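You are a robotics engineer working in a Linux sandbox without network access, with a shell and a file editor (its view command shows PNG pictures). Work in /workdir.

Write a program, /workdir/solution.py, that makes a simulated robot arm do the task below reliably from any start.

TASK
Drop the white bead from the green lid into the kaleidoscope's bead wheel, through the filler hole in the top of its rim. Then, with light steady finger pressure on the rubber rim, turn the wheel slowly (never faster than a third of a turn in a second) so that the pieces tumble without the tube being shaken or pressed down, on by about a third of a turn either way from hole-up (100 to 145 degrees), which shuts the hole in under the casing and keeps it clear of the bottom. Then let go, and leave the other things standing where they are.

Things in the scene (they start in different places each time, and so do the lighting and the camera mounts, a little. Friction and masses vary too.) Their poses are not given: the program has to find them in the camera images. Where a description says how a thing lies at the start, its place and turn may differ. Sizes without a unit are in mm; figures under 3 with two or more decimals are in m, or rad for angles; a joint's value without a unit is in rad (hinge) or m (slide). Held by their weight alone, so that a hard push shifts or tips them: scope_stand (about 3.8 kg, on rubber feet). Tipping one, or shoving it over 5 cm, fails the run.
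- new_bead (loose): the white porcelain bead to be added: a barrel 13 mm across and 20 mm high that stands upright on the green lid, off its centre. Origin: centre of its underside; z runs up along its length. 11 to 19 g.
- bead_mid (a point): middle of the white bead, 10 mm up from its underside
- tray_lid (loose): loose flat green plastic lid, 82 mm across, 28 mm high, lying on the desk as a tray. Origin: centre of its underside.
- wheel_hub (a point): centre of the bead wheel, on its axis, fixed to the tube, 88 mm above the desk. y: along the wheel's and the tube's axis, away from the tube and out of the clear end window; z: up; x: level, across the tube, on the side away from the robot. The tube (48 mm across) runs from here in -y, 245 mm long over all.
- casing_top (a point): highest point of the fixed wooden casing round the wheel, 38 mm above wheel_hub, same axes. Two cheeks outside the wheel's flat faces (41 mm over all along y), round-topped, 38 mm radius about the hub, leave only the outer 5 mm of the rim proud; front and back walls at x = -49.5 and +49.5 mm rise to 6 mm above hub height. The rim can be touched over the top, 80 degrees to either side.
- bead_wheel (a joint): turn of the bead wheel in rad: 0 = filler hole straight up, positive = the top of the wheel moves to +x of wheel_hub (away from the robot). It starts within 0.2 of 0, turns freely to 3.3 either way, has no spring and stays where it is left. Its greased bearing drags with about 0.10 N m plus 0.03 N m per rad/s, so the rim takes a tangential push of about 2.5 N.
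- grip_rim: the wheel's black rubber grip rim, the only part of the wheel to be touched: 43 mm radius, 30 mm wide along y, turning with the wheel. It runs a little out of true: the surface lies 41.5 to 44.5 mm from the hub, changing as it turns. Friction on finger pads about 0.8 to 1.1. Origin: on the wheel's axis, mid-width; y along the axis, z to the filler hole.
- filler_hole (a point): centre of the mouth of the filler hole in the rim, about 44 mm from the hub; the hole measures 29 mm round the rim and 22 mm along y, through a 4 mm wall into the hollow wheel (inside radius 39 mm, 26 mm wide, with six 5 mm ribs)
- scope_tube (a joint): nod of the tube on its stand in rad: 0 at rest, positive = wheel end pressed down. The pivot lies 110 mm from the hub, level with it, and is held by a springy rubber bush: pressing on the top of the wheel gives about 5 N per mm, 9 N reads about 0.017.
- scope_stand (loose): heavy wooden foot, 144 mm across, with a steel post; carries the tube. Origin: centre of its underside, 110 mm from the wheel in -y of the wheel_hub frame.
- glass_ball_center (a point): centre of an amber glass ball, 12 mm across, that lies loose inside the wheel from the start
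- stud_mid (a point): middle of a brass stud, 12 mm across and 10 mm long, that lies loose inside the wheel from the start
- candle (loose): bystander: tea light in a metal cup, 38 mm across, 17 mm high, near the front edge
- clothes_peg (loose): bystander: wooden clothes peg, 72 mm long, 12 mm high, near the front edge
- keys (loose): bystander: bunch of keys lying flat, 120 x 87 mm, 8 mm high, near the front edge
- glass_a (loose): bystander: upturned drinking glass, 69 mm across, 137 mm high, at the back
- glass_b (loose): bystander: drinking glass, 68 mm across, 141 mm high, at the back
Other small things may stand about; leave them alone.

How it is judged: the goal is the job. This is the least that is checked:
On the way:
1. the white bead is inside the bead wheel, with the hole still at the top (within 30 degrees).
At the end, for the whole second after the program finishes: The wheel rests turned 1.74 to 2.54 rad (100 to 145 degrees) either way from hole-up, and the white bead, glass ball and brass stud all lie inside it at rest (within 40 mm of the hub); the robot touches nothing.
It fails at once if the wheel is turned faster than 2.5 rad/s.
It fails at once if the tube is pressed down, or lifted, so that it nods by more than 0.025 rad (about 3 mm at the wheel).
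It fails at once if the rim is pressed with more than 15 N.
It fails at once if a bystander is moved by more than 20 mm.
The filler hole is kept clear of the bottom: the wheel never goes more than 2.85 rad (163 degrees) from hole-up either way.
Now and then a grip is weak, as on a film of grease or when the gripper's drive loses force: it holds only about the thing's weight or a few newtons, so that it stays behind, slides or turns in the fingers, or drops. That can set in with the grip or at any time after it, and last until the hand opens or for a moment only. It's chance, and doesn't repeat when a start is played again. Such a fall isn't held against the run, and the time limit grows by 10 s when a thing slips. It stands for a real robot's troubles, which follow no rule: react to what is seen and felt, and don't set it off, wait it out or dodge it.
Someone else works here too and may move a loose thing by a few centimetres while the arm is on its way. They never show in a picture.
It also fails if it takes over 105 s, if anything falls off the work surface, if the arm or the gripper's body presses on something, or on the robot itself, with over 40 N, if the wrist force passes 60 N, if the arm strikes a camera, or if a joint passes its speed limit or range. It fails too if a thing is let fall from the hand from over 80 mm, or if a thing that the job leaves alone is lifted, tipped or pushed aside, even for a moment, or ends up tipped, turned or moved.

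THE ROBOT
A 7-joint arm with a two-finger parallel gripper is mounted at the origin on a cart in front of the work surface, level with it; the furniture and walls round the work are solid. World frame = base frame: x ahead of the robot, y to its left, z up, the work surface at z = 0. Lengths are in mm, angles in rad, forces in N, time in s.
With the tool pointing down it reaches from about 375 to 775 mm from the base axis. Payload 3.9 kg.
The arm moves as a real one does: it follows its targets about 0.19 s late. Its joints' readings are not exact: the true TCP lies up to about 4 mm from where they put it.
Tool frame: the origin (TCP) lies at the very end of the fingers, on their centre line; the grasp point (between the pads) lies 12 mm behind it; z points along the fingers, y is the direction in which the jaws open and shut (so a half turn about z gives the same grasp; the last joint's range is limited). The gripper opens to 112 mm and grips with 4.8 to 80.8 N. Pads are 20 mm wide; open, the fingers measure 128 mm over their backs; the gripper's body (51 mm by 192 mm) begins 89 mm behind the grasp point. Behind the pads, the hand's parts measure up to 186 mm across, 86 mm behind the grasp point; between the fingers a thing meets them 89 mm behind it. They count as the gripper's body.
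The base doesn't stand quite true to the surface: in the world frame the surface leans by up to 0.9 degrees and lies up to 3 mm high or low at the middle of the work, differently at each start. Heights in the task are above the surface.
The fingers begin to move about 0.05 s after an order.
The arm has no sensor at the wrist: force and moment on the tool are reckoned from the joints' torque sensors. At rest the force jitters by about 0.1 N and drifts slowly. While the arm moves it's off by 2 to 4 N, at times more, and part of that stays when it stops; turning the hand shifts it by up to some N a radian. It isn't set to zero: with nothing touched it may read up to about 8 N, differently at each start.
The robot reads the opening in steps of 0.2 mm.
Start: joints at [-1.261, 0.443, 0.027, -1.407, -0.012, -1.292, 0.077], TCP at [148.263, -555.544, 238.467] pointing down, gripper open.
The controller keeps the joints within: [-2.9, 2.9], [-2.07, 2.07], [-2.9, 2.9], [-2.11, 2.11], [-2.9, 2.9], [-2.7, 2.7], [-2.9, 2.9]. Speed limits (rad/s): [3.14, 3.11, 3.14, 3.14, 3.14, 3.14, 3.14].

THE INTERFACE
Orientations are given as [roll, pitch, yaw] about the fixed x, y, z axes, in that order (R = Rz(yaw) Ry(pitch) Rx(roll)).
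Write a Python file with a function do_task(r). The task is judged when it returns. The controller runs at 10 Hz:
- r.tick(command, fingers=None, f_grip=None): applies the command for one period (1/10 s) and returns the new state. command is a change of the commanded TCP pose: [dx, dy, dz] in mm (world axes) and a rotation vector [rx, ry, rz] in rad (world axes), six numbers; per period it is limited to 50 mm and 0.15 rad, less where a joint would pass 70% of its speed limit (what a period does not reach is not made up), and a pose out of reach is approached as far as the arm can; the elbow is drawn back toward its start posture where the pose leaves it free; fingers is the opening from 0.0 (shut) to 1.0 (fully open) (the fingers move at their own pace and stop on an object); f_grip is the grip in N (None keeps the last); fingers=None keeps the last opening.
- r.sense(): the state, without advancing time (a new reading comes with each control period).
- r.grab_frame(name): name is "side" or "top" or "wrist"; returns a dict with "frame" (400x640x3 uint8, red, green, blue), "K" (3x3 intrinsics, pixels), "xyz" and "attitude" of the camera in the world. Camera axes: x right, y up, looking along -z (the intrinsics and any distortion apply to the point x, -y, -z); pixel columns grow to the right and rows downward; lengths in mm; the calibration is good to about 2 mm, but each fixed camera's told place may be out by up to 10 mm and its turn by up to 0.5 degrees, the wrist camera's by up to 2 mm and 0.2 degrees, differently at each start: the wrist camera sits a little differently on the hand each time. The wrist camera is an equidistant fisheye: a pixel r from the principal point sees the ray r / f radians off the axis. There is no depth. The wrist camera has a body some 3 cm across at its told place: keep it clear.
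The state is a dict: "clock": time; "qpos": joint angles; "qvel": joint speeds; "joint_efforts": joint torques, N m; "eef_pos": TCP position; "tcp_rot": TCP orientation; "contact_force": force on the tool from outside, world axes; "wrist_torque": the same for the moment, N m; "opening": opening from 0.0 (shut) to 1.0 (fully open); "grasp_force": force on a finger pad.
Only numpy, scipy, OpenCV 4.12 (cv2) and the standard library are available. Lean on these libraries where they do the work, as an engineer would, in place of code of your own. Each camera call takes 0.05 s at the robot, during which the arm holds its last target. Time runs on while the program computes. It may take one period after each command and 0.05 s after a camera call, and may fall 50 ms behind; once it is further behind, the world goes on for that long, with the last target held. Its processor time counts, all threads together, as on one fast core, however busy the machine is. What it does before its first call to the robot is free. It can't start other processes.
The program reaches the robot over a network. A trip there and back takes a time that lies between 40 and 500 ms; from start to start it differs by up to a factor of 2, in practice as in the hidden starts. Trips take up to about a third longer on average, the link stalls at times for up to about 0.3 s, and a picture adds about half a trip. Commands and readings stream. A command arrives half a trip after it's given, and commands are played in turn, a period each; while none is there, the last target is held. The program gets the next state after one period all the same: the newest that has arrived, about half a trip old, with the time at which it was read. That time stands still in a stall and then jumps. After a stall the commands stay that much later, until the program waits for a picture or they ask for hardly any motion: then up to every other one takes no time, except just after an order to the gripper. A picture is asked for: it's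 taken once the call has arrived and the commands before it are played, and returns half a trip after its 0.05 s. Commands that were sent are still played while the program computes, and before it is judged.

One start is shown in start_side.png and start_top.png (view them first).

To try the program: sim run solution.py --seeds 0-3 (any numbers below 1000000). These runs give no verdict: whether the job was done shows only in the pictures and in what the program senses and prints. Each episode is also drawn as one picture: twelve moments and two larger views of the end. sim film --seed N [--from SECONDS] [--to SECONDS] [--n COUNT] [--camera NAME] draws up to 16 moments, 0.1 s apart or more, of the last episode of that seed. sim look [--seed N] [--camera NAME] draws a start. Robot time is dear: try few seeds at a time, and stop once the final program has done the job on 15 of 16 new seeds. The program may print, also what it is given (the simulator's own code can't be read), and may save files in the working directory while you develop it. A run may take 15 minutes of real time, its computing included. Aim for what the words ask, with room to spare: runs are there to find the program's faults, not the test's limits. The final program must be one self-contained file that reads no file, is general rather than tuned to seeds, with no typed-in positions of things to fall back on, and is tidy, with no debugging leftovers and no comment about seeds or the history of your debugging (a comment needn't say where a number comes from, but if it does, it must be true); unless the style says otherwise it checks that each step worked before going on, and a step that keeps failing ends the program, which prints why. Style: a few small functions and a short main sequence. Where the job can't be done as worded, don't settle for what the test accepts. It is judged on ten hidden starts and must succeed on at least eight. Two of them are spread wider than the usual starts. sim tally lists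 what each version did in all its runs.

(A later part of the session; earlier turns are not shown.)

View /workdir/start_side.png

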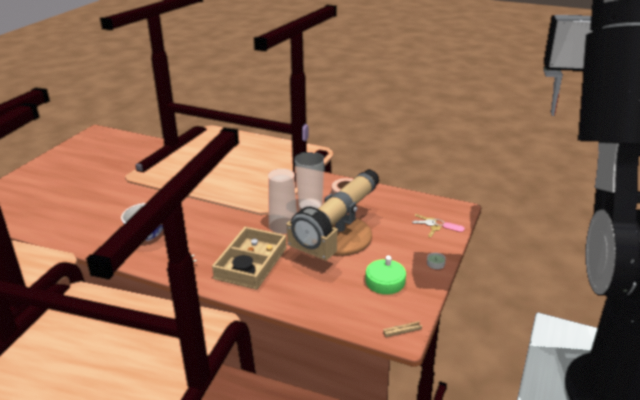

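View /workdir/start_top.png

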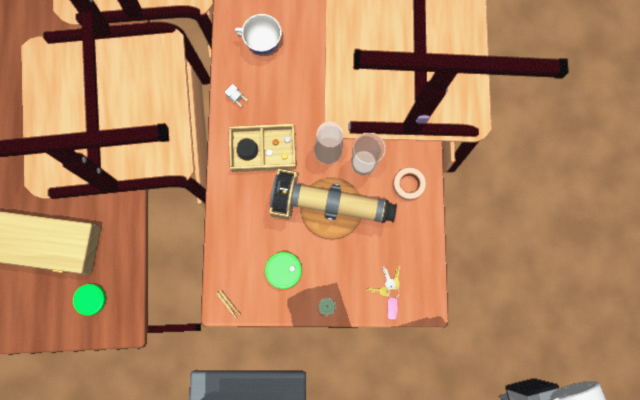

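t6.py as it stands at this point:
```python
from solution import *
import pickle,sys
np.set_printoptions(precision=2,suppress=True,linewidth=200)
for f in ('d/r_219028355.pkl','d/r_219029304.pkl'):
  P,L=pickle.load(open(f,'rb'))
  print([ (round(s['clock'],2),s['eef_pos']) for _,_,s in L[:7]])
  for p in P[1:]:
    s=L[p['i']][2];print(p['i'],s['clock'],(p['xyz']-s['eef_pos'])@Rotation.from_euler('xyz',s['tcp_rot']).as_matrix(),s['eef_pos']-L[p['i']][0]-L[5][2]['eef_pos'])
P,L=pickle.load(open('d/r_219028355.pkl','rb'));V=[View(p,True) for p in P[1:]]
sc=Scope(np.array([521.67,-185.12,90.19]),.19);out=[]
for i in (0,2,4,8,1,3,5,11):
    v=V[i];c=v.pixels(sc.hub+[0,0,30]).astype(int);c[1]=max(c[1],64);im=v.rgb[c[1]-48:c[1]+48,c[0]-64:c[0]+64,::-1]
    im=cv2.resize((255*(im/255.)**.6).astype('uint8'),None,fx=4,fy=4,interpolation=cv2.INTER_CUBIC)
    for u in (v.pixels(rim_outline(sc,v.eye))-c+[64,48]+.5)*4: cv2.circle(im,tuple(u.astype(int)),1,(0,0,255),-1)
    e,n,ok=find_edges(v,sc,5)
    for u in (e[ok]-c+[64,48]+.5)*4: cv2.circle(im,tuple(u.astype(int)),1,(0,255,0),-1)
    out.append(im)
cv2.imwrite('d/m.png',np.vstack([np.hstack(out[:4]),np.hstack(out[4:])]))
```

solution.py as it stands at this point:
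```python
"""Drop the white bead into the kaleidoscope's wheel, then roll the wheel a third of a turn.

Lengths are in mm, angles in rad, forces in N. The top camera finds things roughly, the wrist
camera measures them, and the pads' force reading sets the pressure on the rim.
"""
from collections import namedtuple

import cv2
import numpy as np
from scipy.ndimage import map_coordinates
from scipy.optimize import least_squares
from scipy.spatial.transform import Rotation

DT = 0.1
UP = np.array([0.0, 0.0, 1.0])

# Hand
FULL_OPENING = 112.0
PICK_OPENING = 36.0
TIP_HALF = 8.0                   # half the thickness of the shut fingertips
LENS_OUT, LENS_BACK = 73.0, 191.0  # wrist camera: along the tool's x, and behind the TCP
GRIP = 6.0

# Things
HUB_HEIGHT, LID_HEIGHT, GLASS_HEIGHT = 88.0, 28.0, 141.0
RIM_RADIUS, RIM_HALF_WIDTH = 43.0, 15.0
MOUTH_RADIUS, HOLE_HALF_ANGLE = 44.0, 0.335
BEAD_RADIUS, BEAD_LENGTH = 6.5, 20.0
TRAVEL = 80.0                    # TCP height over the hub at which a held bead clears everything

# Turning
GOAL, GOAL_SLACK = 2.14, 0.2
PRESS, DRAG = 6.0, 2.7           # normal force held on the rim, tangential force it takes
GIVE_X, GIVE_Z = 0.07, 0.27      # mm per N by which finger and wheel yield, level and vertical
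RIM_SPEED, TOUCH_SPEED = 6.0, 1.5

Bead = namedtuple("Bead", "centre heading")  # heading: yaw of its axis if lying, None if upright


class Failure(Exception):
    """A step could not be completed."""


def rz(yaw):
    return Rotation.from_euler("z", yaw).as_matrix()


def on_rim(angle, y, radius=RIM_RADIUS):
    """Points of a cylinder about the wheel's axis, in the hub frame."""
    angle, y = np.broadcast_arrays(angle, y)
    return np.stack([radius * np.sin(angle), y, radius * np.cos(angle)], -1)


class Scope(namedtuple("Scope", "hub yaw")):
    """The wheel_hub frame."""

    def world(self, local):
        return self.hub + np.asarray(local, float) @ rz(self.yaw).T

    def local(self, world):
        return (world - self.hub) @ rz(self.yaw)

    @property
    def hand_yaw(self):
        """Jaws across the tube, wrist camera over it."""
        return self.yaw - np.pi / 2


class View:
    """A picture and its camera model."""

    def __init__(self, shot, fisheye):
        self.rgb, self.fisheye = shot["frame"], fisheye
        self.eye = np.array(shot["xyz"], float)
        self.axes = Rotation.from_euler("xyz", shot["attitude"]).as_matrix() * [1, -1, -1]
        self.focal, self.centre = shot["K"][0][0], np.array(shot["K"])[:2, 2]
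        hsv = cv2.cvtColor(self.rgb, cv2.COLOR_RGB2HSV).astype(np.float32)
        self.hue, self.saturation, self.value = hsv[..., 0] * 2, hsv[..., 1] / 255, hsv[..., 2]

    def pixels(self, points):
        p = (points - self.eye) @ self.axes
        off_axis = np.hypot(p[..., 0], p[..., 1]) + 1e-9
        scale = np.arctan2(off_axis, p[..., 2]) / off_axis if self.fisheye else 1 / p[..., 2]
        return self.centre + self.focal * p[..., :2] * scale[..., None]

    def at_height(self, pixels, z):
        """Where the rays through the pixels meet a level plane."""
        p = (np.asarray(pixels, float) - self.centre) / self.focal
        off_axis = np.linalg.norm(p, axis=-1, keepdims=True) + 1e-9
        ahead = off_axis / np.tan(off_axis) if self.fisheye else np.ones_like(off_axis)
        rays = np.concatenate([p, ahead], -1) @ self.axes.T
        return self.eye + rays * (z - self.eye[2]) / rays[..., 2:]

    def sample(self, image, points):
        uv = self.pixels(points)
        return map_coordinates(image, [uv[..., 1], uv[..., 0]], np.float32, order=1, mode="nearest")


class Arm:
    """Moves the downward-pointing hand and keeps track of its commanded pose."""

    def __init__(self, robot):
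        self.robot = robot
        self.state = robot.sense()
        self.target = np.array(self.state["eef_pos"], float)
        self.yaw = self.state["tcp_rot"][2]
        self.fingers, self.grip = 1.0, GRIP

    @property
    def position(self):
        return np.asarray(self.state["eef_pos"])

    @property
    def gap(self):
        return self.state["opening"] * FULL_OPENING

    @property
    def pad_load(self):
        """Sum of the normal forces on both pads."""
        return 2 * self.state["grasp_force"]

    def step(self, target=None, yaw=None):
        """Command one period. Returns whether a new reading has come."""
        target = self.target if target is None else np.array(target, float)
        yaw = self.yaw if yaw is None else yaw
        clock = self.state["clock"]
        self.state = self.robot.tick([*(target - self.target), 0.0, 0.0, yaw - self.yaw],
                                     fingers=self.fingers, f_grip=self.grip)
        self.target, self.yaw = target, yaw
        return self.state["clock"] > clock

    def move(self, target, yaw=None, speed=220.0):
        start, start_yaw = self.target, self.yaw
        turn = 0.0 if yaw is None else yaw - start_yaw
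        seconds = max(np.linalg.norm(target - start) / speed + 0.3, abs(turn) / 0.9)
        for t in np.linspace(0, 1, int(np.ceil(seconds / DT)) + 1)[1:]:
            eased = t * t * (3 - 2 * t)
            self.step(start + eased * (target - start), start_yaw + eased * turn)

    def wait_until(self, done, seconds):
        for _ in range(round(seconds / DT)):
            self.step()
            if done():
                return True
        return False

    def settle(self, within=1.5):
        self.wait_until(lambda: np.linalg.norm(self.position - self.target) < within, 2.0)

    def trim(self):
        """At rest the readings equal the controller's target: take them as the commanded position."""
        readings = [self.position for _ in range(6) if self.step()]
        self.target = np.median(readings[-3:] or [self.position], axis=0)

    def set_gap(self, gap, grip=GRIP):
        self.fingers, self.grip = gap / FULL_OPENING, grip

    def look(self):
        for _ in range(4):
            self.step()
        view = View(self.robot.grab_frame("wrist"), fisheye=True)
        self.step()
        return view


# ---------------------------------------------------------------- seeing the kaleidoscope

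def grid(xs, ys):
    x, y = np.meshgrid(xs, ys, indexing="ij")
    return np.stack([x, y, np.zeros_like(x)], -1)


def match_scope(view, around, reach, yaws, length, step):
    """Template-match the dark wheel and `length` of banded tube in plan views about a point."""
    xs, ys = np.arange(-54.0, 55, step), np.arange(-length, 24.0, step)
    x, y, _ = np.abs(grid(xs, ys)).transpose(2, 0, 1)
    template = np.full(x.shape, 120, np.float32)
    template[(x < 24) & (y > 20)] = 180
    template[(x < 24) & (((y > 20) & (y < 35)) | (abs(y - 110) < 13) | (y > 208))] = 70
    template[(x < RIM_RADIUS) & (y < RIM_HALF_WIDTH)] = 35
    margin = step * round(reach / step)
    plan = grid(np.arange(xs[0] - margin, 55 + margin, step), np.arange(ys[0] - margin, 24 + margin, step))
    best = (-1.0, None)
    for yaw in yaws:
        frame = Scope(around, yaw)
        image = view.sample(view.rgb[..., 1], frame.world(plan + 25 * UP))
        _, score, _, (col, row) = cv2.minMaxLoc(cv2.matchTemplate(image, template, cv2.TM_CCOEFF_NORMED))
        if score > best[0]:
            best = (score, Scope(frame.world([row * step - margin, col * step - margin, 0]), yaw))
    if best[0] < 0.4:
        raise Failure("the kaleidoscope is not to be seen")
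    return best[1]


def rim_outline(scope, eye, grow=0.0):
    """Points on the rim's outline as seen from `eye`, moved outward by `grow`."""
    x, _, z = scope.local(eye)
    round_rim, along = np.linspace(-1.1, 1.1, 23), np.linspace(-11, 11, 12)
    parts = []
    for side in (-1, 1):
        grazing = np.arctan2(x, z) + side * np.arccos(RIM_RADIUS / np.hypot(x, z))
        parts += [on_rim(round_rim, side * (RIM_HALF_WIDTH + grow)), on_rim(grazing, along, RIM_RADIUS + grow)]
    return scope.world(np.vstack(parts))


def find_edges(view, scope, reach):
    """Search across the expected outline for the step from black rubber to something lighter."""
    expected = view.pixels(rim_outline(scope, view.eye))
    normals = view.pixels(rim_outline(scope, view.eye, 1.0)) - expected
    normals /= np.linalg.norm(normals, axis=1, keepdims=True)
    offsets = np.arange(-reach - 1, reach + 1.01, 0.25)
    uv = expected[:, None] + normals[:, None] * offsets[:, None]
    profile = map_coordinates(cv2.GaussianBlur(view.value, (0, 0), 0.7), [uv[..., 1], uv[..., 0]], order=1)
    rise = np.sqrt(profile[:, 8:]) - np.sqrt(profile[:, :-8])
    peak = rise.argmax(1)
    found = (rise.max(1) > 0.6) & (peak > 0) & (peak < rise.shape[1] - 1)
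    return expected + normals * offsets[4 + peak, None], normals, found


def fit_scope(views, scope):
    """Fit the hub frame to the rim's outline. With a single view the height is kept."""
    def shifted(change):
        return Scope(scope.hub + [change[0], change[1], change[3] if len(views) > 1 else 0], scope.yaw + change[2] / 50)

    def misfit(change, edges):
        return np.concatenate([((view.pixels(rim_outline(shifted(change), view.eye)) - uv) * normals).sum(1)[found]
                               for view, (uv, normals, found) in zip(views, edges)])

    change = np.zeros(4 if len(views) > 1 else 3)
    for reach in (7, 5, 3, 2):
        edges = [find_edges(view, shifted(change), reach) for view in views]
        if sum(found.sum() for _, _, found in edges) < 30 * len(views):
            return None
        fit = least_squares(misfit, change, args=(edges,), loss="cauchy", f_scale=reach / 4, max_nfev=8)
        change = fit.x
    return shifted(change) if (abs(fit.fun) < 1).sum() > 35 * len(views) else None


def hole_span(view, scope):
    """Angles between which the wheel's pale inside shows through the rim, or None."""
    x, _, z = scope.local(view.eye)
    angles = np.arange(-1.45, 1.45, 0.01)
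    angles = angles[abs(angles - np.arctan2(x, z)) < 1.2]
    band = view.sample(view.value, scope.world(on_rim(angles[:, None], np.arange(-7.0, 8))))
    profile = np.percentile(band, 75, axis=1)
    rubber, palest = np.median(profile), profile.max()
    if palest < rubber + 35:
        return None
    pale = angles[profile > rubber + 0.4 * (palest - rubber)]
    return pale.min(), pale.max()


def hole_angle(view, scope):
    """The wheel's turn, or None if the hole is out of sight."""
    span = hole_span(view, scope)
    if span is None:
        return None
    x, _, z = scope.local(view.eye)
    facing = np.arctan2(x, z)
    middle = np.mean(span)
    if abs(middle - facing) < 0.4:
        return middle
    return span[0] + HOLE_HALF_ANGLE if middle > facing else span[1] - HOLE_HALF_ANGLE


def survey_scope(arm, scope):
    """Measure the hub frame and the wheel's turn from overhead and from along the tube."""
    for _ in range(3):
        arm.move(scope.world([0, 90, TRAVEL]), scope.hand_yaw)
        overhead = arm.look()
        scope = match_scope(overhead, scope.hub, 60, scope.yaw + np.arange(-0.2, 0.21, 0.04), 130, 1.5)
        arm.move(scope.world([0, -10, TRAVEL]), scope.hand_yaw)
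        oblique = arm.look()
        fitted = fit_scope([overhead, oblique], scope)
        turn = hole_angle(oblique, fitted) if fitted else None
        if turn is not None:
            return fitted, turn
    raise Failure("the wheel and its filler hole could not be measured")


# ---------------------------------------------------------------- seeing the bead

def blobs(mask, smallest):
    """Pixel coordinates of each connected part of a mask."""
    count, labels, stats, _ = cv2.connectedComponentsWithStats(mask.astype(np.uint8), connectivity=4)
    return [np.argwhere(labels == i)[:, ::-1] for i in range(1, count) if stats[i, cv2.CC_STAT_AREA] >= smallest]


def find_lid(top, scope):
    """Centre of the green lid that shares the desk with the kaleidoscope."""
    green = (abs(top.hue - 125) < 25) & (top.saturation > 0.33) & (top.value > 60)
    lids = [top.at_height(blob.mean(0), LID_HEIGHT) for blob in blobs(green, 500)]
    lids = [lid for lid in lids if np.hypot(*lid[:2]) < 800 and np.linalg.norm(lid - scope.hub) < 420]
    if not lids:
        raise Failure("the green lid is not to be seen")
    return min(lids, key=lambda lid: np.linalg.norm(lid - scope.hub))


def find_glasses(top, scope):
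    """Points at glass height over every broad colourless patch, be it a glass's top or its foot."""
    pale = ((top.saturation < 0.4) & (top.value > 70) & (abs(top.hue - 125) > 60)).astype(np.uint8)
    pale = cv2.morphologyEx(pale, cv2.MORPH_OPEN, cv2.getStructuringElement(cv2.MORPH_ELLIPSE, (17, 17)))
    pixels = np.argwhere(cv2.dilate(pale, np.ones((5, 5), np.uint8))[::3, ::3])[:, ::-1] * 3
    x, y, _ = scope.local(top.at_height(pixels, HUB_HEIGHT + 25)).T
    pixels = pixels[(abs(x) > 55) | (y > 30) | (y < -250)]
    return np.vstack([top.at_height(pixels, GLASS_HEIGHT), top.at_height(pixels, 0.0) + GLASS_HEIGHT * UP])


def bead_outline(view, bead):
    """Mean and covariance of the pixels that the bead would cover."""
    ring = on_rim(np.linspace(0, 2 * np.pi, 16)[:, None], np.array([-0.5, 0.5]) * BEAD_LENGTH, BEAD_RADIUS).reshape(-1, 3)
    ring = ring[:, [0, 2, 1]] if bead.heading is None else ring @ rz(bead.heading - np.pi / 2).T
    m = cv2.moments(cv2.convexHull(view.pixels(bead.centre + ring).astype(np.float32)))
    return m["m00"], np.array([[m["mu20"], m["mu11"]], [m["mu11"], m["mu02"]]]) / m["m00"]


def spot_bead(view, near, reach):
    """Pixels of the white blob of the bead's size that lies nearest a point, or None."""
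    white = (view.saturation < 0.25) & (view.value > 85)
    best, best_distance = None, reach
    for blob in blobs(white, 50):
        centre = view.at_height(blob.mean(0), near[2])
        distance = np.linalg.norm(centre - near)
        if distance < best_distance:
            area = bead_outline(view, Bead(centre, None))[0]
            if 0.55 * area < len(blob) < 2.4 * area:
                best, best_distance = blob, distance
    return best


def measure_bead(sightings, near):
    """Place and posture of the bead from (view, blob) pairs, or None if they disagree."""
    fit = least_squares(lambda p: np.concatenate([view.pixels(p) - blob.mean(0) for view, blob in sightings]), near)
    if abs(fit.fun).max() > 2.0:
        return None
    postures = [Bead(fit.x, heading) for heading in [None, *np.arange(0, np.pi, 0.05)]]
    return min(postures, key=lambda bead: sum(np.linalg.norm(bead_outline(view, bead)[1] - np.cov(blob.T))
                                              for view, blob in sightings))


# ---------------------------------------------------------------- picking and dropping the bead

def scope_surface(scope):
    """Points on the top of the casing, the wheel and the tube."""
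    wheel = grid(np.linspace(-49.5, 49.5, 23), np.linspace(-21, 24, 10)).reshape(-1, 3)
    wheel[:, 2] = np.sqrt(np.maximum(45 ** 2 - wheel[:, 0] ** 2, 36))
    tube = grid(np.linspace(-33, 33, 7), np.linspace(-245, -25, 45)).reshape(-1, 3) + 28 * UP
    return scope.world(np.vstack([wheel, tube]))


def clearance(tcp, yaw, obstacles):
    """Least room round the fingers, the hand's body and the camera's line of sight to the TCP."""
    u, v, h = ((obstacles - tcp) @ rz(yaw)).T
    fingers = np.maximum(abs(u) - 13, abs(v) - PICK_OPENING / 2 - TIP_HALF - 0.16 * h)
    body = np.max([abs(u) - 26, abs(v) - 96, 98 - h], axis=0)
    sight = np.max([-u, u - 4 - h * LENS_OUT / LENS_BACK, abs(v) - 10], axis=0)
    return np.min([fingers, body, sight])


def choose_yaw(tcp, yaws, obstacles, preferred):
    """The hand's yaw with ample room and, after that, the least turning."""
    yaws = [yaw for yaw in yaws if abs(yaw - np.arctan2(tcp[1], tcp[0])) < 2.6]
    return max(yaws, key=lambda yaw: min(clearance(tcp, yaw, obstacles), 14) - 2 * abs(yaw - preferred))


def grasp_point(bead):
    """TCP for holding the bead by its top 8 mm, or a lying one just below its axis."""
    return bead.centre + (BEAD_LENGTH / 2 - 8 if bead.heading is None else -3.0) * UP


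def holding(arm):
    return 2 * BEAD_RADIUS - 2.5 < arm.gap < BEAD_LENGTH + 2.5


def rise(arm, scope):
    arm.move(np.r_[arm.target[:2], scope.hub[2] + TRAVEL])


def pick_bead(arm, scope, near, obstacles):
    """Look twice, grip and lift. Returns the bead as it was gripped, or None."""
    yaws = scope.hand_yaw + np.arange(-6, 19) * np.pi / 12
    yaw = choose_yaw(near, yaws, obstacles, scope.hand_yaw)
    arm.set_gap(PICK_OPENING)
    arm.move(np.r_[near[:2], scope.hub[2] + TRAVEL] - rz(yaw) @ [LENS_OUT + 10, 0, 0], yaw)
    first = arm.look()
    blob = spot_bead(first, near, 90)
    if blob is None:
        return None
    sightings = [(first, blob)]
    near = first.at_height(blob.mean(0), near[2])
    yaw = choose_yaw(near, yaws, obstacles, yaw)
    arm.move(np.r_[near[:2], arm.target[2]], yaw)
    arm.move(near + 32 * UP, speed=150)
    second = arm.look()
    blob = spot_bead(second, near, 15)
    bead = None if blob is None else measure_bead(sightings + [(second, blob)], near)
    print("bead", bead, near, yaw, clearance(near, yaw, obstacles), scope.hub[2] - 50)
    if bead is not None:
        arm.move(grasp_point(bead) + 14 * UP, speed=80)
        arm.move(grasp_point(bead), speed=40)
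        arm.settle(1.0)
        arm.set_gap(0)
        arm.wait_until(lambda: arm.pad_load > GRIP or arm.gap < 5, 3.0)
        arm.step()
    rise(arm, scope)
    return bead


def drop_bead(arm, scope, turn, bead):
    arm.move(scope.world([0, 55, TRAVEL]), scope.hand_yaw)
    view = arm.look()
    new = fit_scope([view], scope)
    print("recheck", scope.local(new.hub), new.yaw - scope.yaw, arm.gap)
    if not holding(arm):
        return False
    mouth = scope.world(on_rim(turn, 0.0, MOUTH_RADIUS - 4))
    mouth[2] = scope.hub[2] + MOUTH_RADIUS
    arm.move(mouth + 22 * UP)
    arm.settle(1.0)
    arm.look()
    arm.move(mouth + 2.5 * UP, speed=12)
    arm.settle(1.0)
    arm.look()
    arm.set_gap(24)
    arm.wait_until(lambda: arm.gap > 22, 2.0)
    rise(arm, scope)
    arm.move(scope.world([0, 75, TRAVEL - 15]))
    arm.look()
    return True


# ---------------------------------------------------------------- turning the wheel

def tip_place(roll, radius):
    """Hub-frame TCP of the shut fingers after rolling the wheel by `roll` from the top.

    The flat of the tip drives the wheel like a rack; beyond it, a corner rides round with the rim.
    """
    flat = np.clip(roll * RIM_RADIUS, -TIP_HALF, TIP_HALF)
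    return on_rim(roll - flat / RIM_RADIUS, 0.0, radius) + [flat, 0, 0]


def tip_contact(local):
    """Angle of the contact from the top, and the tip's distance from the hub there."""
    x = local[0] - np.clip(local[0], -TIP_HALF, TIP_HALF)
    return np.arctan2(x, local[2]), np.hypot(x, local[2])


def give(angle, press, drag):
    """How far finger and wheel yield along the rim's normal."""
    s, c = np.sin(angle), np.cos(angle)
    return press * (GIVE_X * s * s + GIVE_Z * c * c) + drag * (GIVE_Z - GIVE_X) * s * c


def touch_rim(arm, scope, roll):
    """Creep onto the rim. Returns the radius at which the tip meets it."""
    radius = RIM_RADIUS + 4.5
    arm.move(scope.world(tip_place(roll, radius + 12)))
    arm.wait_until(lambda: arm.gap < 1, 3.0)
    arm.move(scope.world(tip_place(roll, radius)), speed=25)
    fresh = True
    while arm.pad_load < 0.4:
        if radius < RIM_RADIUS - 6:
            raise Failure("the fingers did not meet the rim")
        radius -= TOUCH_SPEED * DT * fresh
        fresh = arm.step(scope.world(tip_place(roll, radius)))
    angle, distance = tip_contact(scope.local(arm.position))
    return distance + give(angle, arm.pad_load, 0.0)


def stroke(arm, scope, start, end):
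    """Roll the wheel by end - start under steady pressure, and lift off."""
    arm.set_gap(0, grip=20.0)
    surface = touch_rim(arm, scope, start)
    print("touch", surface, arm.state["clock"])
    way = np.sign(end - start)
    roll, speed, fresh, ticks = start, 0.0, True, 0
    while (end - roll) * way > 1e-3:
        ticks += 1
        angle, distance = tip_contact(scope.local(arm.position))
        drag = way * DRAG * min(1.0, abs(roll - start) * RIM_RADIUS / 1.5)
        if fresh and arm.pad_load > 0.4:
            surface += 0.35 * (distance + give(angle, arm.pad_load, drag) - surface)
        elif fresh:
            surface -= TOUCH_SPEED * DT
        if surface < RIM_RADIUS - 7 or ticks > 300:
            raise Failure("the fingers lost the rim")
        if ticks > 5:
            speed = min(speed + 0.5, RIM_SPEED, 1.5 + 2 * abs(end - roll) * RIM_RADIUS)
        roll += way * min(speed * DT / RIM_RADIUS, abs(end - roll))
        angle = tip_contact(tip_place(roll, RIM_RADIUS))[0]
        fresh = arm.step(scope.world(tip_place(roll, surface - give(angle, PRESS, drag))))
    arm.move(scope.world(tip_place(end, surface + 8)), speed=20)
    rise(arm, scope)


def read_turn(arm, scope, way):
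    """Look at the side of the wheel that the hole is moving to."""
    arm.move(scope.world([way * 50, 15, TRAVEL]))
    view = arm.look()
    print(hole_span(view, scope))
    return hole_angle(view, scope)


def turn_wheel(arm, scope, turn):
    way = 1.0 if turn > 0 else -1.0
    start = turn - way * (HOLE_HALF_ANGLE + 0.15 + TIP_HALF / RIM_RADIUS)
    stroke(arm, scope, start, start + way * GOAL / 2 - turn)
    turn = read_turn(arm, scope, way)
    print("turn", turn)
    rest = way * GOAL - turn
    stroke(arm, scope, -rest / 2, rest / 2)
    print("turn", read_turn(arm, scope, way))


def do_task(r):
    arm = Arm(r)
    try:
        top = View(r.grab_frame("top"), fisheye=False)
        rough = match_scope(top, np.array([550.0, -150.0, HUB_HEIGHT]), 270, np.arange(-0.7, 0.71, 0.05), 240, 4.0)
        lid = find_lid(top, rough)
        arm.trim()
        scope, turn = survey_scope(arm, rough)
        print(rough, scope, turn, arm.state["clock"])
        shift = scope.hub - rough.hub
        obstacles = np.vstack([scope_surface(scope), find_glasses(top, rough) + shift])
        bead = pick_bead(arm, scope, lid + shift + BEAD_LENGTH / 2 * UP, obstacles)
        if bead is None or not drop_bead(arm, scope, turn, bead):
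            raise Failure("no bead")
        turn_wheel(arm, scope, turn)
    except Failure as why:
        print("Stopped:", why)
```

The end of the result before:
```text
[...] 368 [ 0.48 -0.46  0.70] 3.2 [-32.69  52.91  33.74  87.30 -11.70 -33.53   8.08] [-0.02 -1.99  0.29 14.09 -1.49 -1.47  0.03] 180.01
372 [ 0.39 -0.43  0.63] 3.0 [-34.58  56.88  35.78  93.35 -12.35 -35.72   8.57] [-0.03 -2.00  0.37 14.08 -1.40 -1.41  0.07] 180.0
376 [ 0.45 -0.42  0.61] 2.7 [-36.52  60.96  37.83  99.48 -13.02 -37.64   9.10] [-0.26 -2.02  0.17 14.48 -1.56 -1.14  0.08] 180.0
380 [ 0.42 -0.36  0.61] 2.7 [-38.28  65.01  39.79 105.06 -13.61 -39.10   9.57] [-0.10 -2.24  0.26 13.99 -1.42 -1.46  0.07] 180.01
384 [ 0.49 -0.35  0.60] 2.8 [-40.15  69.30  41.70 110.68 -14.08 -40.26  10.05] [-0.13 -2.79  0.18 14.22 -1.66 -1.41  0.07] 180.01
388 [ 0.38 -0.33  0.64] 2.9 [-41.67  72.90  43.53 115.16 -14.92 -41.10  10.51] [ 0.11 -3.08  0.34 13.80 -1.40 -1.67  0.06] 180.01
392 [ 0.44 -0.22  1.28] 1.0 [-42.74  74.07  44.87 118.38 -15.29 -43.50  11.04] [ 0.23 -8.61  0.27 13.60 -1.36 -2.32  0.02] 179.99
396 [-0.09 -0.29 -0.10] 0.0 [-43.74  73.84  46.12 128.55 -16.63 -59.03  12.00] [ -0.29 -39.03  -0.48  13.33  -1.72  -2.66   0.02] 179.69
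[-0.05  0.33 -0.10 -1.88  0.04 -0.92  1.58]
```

```bash
cd /workdir; python3 - <<'E'
s=open('solution.py').read()
a=s.index('    rise = np.sqrt'); b=s.index('def fit_scope')
s=s[:a]+'''    climb = profile[:, 8:] - profile[:, :-8]
    steps = (climb[:, 1:-1] > 9) & (climb[:, 1:-1] >= climb[:, :-2]) & (climb[:, 1:-1] > climb[:, 2:])
    return expected + normals * offsets[5 + steps.argmax(1), None], normals, steps.any(1)


'''+s[b:]
s=s.replace("for the step from black","for the first step from black").replace("(0, 0), 0.7)","(0, 0), 0.8)")
open('solution.py','w').write(s)
E
cat > t6.py <<'E'
from solution import *
import pickle,sys
np.set_printoptions(precision=2,suppress=True,linewidth=200)
P,L=pickle.load(open('d/r_219028355.pkl','rb'));V=[View(p,True) for p in P[1:]]
P,L=pickle.load(open('d/r_219029304.pkl','rb'));W=[View(p,True) for p in P[1:]]
for vs,h,y in((V[0:2],[515,-180,88.],.15),(V[2:4],[515,-180,88.],.15),(V[4:6],[515,-180,88.],.15),(W[:2],[470,-110,88.],-.2)):
    s=match_scope(vs[0],np.array(h),60,y+np.arange(-.2,.21,.04),130,1.5);f=fit_scope(vs,s);print(s,f,hole_span(vs[1],f))
    if y>0: sc=f; print('   ',fit_scope([V[8]],f))
print(fit_scope([W[4]],f))
out=[]
for i in (0,8,1,11):
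    v=V[i];c=v.pixels(sc.hub+[0,0,30]).astype(int);c[1]=max(c[1],64);im=v.rgb[c[1]-48:c[1]+48,c[0]-64:c[0]+64,::-1]
    im=cv2.resize((255*(im/255.)**.6).astype('uint8'),None,fx=4,fy=4,interpolation=cv2.INTER_CUBIC)
    for u in (v.pixels(rim_outline(sc,v.eye))-c+[64,48]+.5)*4: cv2.circle(im,tuple(u.astype(int)),1,(0,0,255),-1)
    e,n,ok=find_edges(v,sc,5)
    for u in (e[ok]-c+[64,48]+.5)*4: cv2.circle(im,tuple(u.astype(int)),1,(0,255,0),-1)
    out.append(im)
o2=[];o3=[]
for v,p in((V[6],[535,-74.5,42]),(V[7],[535,-74.5,42]),(W[2],[506,-33,44]),(W[3],[506,-33,44])):
    c=v.pixels(np.array(p)).astype(int);b=spot_bead(v,np.array(p,float),20);im=cv2.resize(v.rgb[c[1]-16:c[1]+16,c[0]-16:c[0]+16,::-1],None,fx=16,fy=16,interpolation=0)
    for u in (b-c+16.5)*16: cv2.circle(im,tuple(u.astype(int)),2,(0,0,255),-1)
    o2.append(im)
for v in (V[8],V[11],W[4],W[7]):
    c=(305,235) if v in (V[8],W[4]) else v.pixels((sc if v is V[11] else f).hub+[0,0,30]).astype(int)
    o3.append(cv2.resize(v.rgb[c[1]-32:c[1]+32,c[0]-32:c[0]+32,::-1],None,fx=8,fy=8,interpolation=2))
cv2.imwrite('d/m.png',np.vstack([np.hstack(out),np.hstack(o2),np.hstack(o3)]))
E
python3 t6.py
```

View /workdir/d/m.png

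```text
Scope(hub=array([ 521.09, -186.28,   88.  ]), yaw=np.float64(0.23)) Scope(hub=array([ 521.63, -185.13,   90.57]), yaw=np.float64(0.19421743607406314)) (np.float64(-0.349999999999999), np.float64(0.2800000000000016))
    Scope(hub=array([ 524.3 , -184.89,   90.57]), yaw=np.float64(0.17997295925868))
Scope(hub=array([ 521.09, -186.28,   88.  ]), yaw=np.float64(0.23)) Scope(hub=array([ 521.98, -184.23,   97.24]), yaw=np.float64(0.20634193584719027)) (np.float64(-0.359999999999999), np.float64(1.1500000000000024))
    Scope(hub=array([ 522.7 , -185.37,   97.24]), yaw=np.float64(0.18313097798214314))
Scope(hub=array([ 521.09, -186.28,   88.  ]), yaw=np.float64(0.23)) Scope(hub=array([ 521.53, -184.9 ,   92.58]), yaw=np.float64(0.20264152881625289)) (np.float64(-0.349999999999999), np.float64(0.27000000000000157))
    Scope(hub=array([ 523.9 , -184.92,   92.58]), yaw=np.float64(0.17701886530212632))
Scope(hub=array([ 471.19, -104.12,   88.  ]), yaw=np.float64(-0.19999999999999998)) Scope(hub=array([ 471.69, -103.67,   93.95]), yaw=np.float64(-0.1790582972386923)) (np.float64(-0.31999999999999895), np.float64(0.3000000000000016))
Scope(hub=array([ 471.54, -102.85,   93.95]), yaw=np.float64(-0.1764004272173863))
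```

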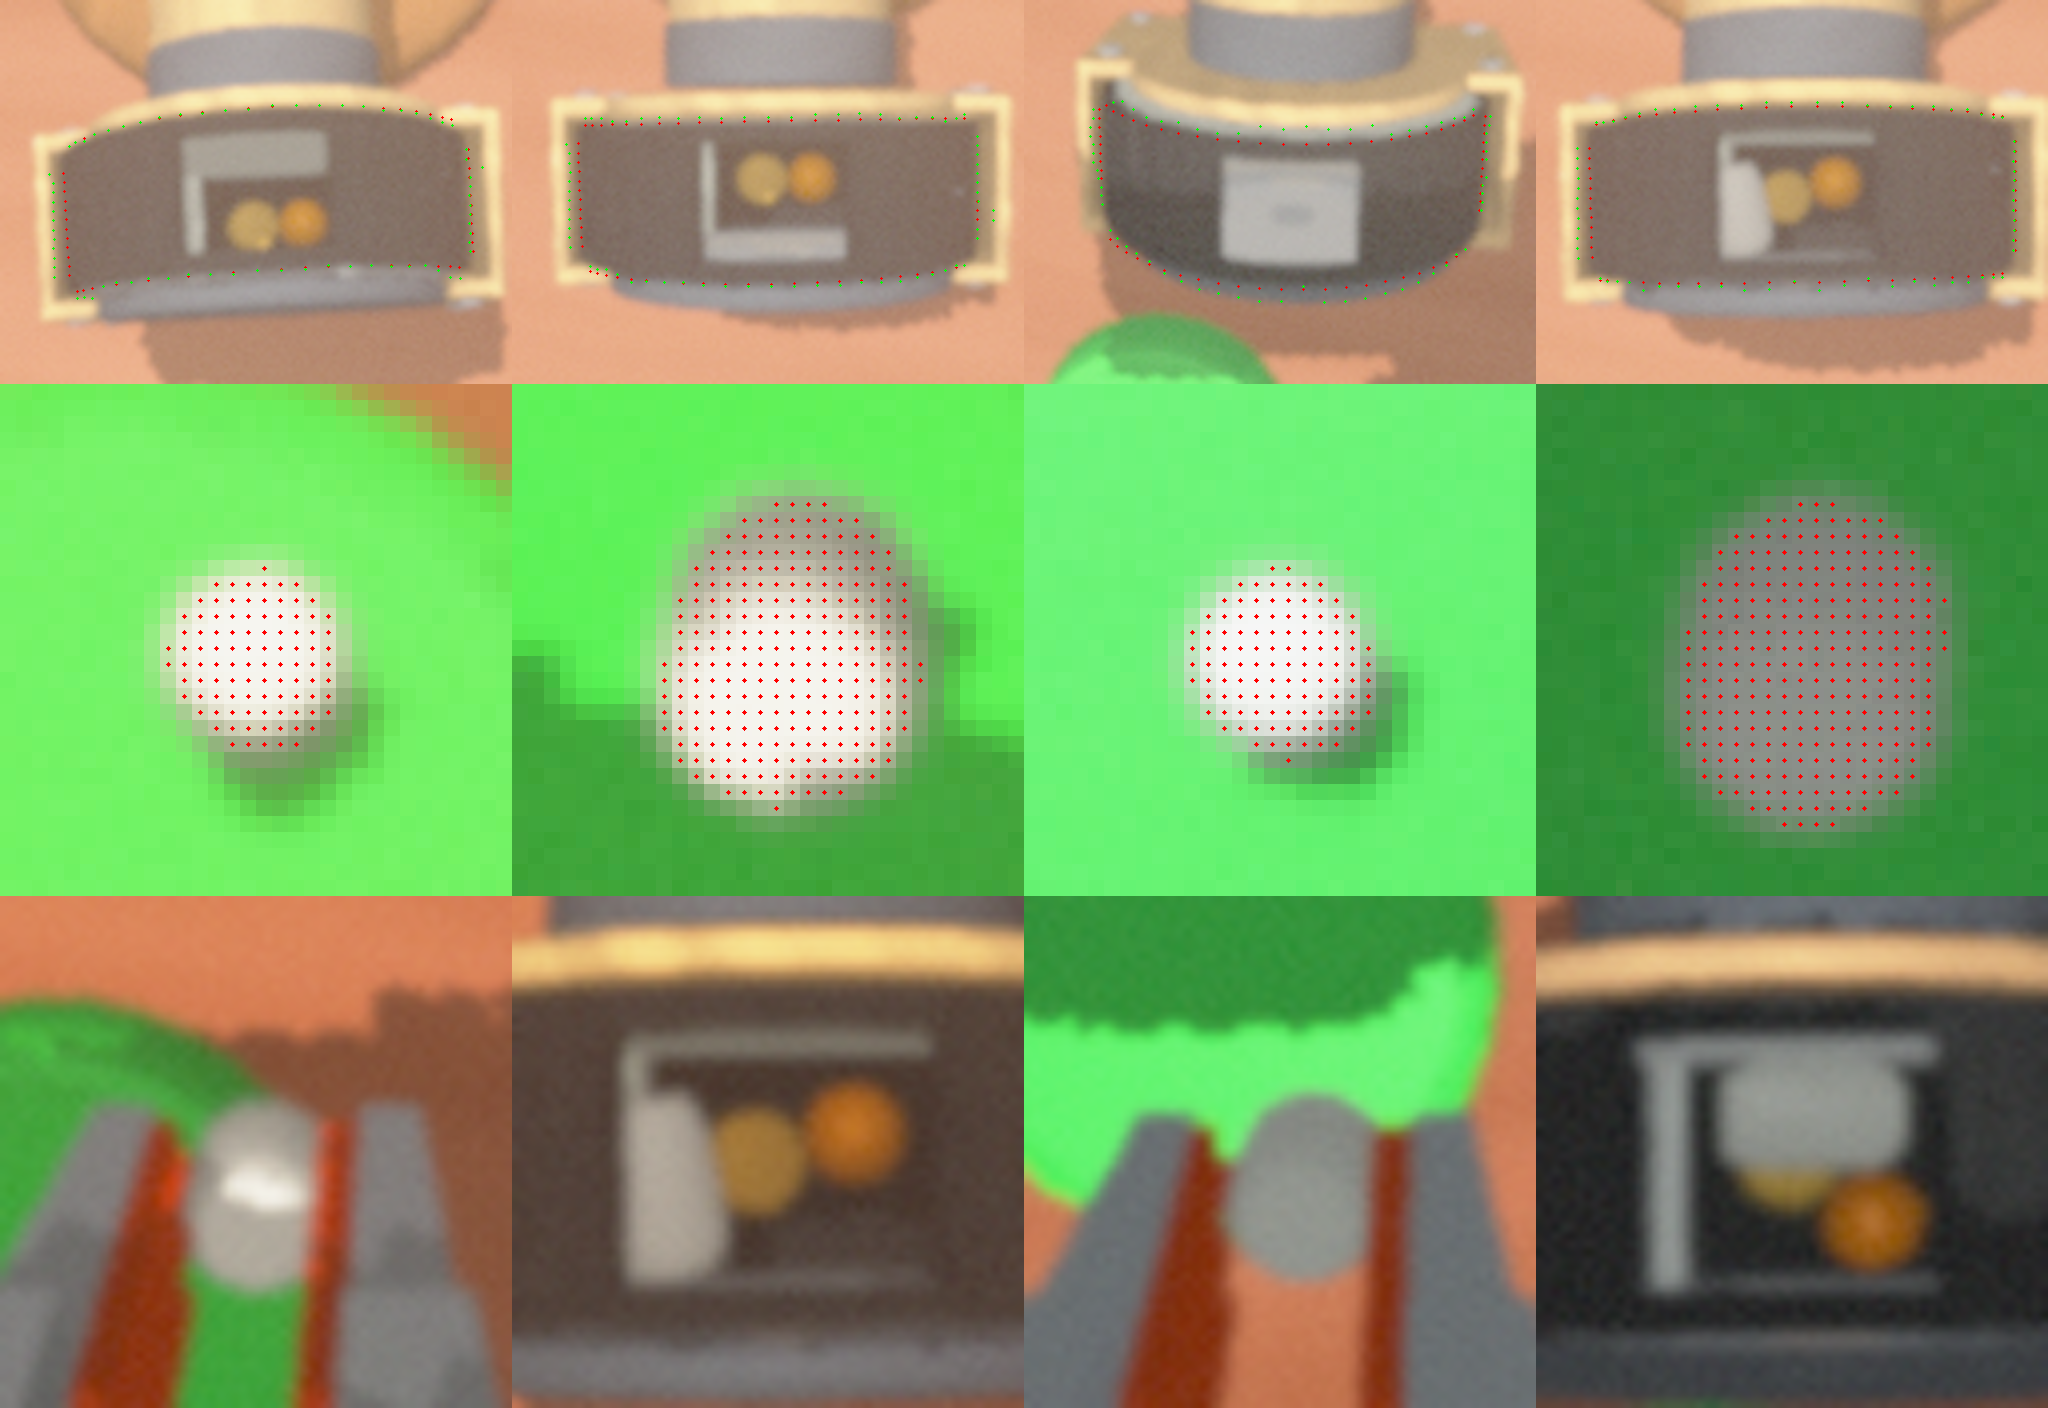

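```bash
cd /workdir; python3 - <<'E'
s=open('solution.py').read()
a=s.index('def rim_outline'); b=s.index('def hole_span')
s=s[:a]+'''def scope_edges(scope, eye, shift=0.0):
    """Points on the scope's edges as seen from `eye`, moved to their lighter side by `shift`."""
    x, y, z = scope.local(eye)
    along, ones = np.linspace(-11, 11, 10), np.ones(10)
    edges = []
    for side in (-1, 1):
        def silhouette(radius, ys):
            return on_rim(np.arctan2(x, z) + side * np.arccos(radius / np.hypot(x, z)), ys, radius + shift)
        lip = MOUTH_RADIUS if side * y > 11 else INNER_RADIUS
        edges += [on_rim(np.linspace(-1.1, 1.1, 24), side * (RIM_HALF_WIDTH + shift)),
                  on_rim(np.linspace(-0.1, 0.1, 8), side * (11 - shift), lip),
                  silhouette(RIM_RADIUS, along),
                  silhouette(TUBE_RADIUS - 0.0, np.linspace(-85, -40, 10)),
                  np.c_[side * (46.5 + shift) * ones, along, 6 * ones],
                  np.c_[side * (49.5 - shift) * ones, along, 6 * ones]]
    return scope.world(np.vstack(edges))


def edge_evidence(view, scope, offsets):
    """Normals of the expected edges, and how clear a step to lighter lies at each offset along them."""
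    expected = view.pixels(scope_edges(scope, view.eye))
    normals = view.pixels(scope_edges(scope, view.eye, 1.0)) - expected
    normals /= np.linalg.norm(normals, axis=1, keepdims=True)
    green = cv2.GaussianBlur(view.rgb[..., 1].astype(np.float32), (0, 0), 0.8)

    def profile(at):
        uv = expected[:, None] + normals[:, None] * at[:, None]
        return map_coordinates(green, [uv[..., 1], uv[..., 0]], order=1)
    climb = profile(offsets + 1) - profile(offsets - 1)
    peaks = (climb == maximum_filter1d(climb, 15)) * np.clip((climb - 4) / 16, 0, 1)
    return normals, peaks


def fit_scope(views, scope):
    """Search for the hub frame that puts most edges on steps in the pictures, or None if few fit.

    With a single view the height is kept.
    """
    def shifted(change):
        return Scope(scope.hub + change[:3], scope.yaw + change[3] / 60)

    offsets = np.arange(-16, 16.01, 0.125)
    for step, spans, blur in ((1.0, (5, 5, 9, 4), 1.0), (0.25, (4, 4, 8, 4), 0.6)):
        spans = np.multiply(spans, [1, 1, len(views) > 1, 1])
        changes = step * np.stack(np.meshgrid(*[np.arange(-n, n + 1) for n in spans]), -1).reshape(-1, 4)
        score = 0.0
        for view in views:
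            normals, peaks = edge_evidence(view, scope, offsets)
            votes = gaussian_filter1d(peaks, blur * 8) * blur * 8 * np.sqrt(2 * np.pi)
            here = view.pixels(scope_edges(scope, view.eye))
            slopes = [((view.pixels(scope_edges(shifted(unit), view.eye)) - here) * normals).sum(1) for unit in np.eye(4)]
            index = np.clip((changes @ slopes - offsets[0]) * 8 + 0.5, 0, len(offsets) - 1).astype(int)
            score += votes[np.arange(len(votes)), index].mean(1) / len(views)
        scope = shifted(changes[score.argmax()])
    print("score", score.max())
    return scope if score.max() > 0.25 else None


'''+s[b:]
s=s.replace("import map_coordinates","import gaussian_filter1d, map_coordinates, maximum_filter1d").replace("MOUTH_RADIUS, HOLE_HALF_ANGLE = 44.0, 0.335","MOUTH_RADIUS, INNER_RADIUS, HOLE_HALF_ANGLE = 44.0, 39.0, 0.335\nTUBE_RADIUS = 24.0")
open('solution.py','w').write(s)
E
sed -i 's/rim_outline/scope_edges/; /find_edges/d; /e\[ok\]/d; s/np.hstack(out),np.hstack(o2),np.hstack(o3)/np.hstack(out[:4]),np.hstack(out[4:])/; s/^for i in (0,8,1,11):/for v,sc in [(V[i],sc) for i in (0,8,1,11)]+[(W[i],f) for i in (0,4,1,7)]:/; s/v=V\[i\];c=/c=/; s/c\[1\]-48:c\[1\]+48/c[1]-80:c[1]+48/; s/\[64,48\]/[64,80]/; s/max(c\[1\],64)/max(c[1],80)/' t6.py; time python3 t6.py
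```

View /workdir/d/m.png

```text
score 0.44817208639660666
Scope(hub=array([ 521.09, -186.28,   88.  ]), yaw=np.float64(0.23)) Scope(hub=array([ 521.34, -185.28,   90.75]), yaw=np.float64(0.19666666666666668)) (np.float64(-0.33999999999999897), np.float64(0.2900000000000016))
score 0.490683834531654
    Scope(hub=array([ 521.09, -184.53,   90.75]), yaw=np.float64(0.1925))
score 0.44147493028952434
Scope(hub=array([ 521.09, -186.28,   88.  ]), yaw=np.float64(0.23)) Scope(hub=array([ 521.34, -185.28,   90.75]), yaw=np.float64(0.19666666666666668)) (np.float64(-0.33999999999999897), np.float64(0.2800000000000016))
score 0.490683834531654
    Scope(hub=array([ 521.09, -184.53,   90.75]), yaw=np.float64(0.1925))
score 0.44646143554452733
Scope(hub=array([ 521.09, -186.28,   88.  ]), yaw=np.float64(0.23)) Scope(hub=array([ 521.34, -185.28,   90.75]), yaw=np.float64(0.19666666666666668)) (np.float64(-0.33999999999999897), np.float64(0.2800000000000016))
score 0.490683834531654
    Scope(hub=array([ 521.09, -184.53,   90.75]), yaw=np.float64(0.1925))
score 0.45253350448393725
Scope(hub=array([ 471.19, -104.12,   88.  ]), yaw=np.float64(-0.19999999999999998)) Scope(hub=array([ 470.94, -103.62,   93.75]), yaw=np.float64(-0.17916666666666664)) (np.float64(-0.29999999999999893), np.float64(0.3200000000000016))
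score 0.45681942385317176
Scope(hub=array([ 471.19, -102.62,   93.75]), yaw=np.float64(-0.17499999999999996))

real	0m2.592s
user	0m6.060s
sys	0m1.065s
```

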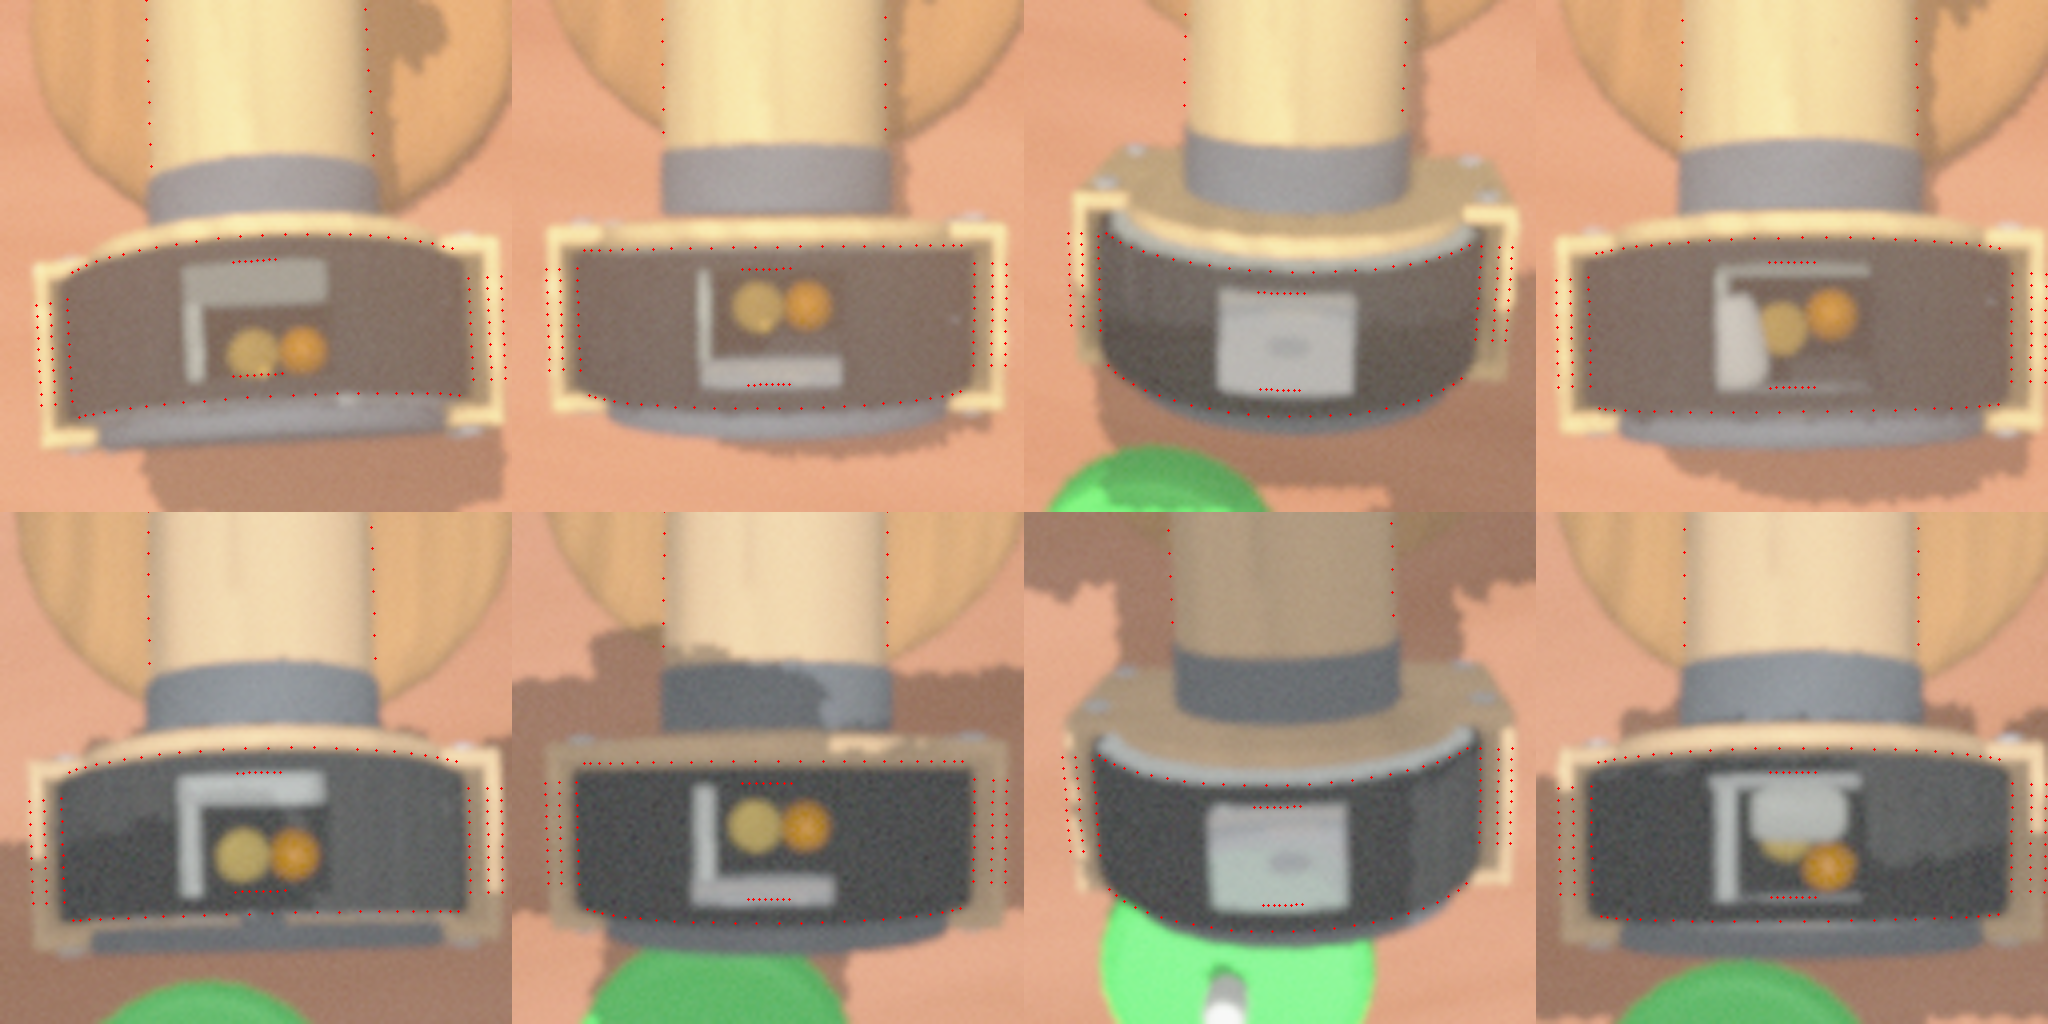

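```bash
cd /workdir; sed -i 's/on_rim(np.arctan2(x, z) + side \* np.arccos(radius \/ np.hypot(x, z)), ys, radius + shift)/on_rim(np.arctan2(x, z) + side * np.arccos(radius \/ np.hypot(x, z)), ys, radius)/; s/silhouette(RIM_RADIUS, along)/silhouette(RIM_RADIUS + shift, along)/; s/TUBE_RADIUS - 0.0/TUBE_RADIUS - shift/' solution.py
cat > t8.py <<'E'
from solution import *
import pickle,sys
np.set_printoptions(precision=1,suppress=True,linewidth=200,floatmode='fixed')
b=np.cumsum([0]+[24,8,10,10,10,10]*2);off=np.arange(-16,16.01,.125)
print('arc hole side tube win wout  (-) then (+)')
for f in sys.argv[1:]:
    P,L=pickle.load(open(f,'rb'));V=[View(p,p['name']=='wrist') for p in P]
    r=match_scope(V[0], np.array([550.0, -150.0, HUB_HEIGHT]), 270, np.arange(-0.7, 0.71, 0.05), 240, 4.0)
    s=fit_scope(V[1:3],match_scope(V[1],r.hub,60,r.yaw+np.arange(-.2,.21,.04),130,1.5));print(s)
    for v in V[1:3]+[v for v in V[3:] if abs(s.local(v.eye)[1]+18)<5][:1]:
        n,p=edge_evidence(v,s,off);p=p*(abs(off)<2.2);o=np.where(p.max(1)>.3,off[p.argmax(1)],np.nan)
        print(np.array([np.nanmedian(o[b[k]:b[k+1]]) for k in range(12)]))
E
python3 -W ignore t8.py d/r_*.pkl
```

```text
arc hole side tube win wout  (-) then (+)
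score 0.49771427560398024
Scope(hub=array([ 521.6, -185.2,   90.5]), yaw=np.float64(0.1925000000000008))
[ 0.1 -0.4 -0.2  1.6 -0.3  0.1  0.2 -0.1  nan  0.5 -0.1 -0.3]
[ 0.5  0.1  1.1  0.2  1.2 -1.4  0.6 -1.9  1.7  1.5 -1.2  1.4]
[ 1.1  nan  0.2  1.7  0.6 -0.4  1.0 -1.1  nan  1.6 -0.5  0.1]
score 0.47043996902995877
Scope(hub=array([ 470.8, -103.6,   93.5]), yaw=np.float64(-0.1749999999999995))
[-0.2  0.2 -0.9  0.8 -0.6  0.2 -0.2  nan  1.8  0.8 -0.3 -0.6]
[-0.1 -0.2  0.4 -0.1  0.9 -1.1  0.6 -2.1  1.1  1.1 -0.2 -0.1]
[-1.2  nan -0.2  0.9  nan  0.1  0.9 -1.6  1.4  0.5  nan  0.1]
```

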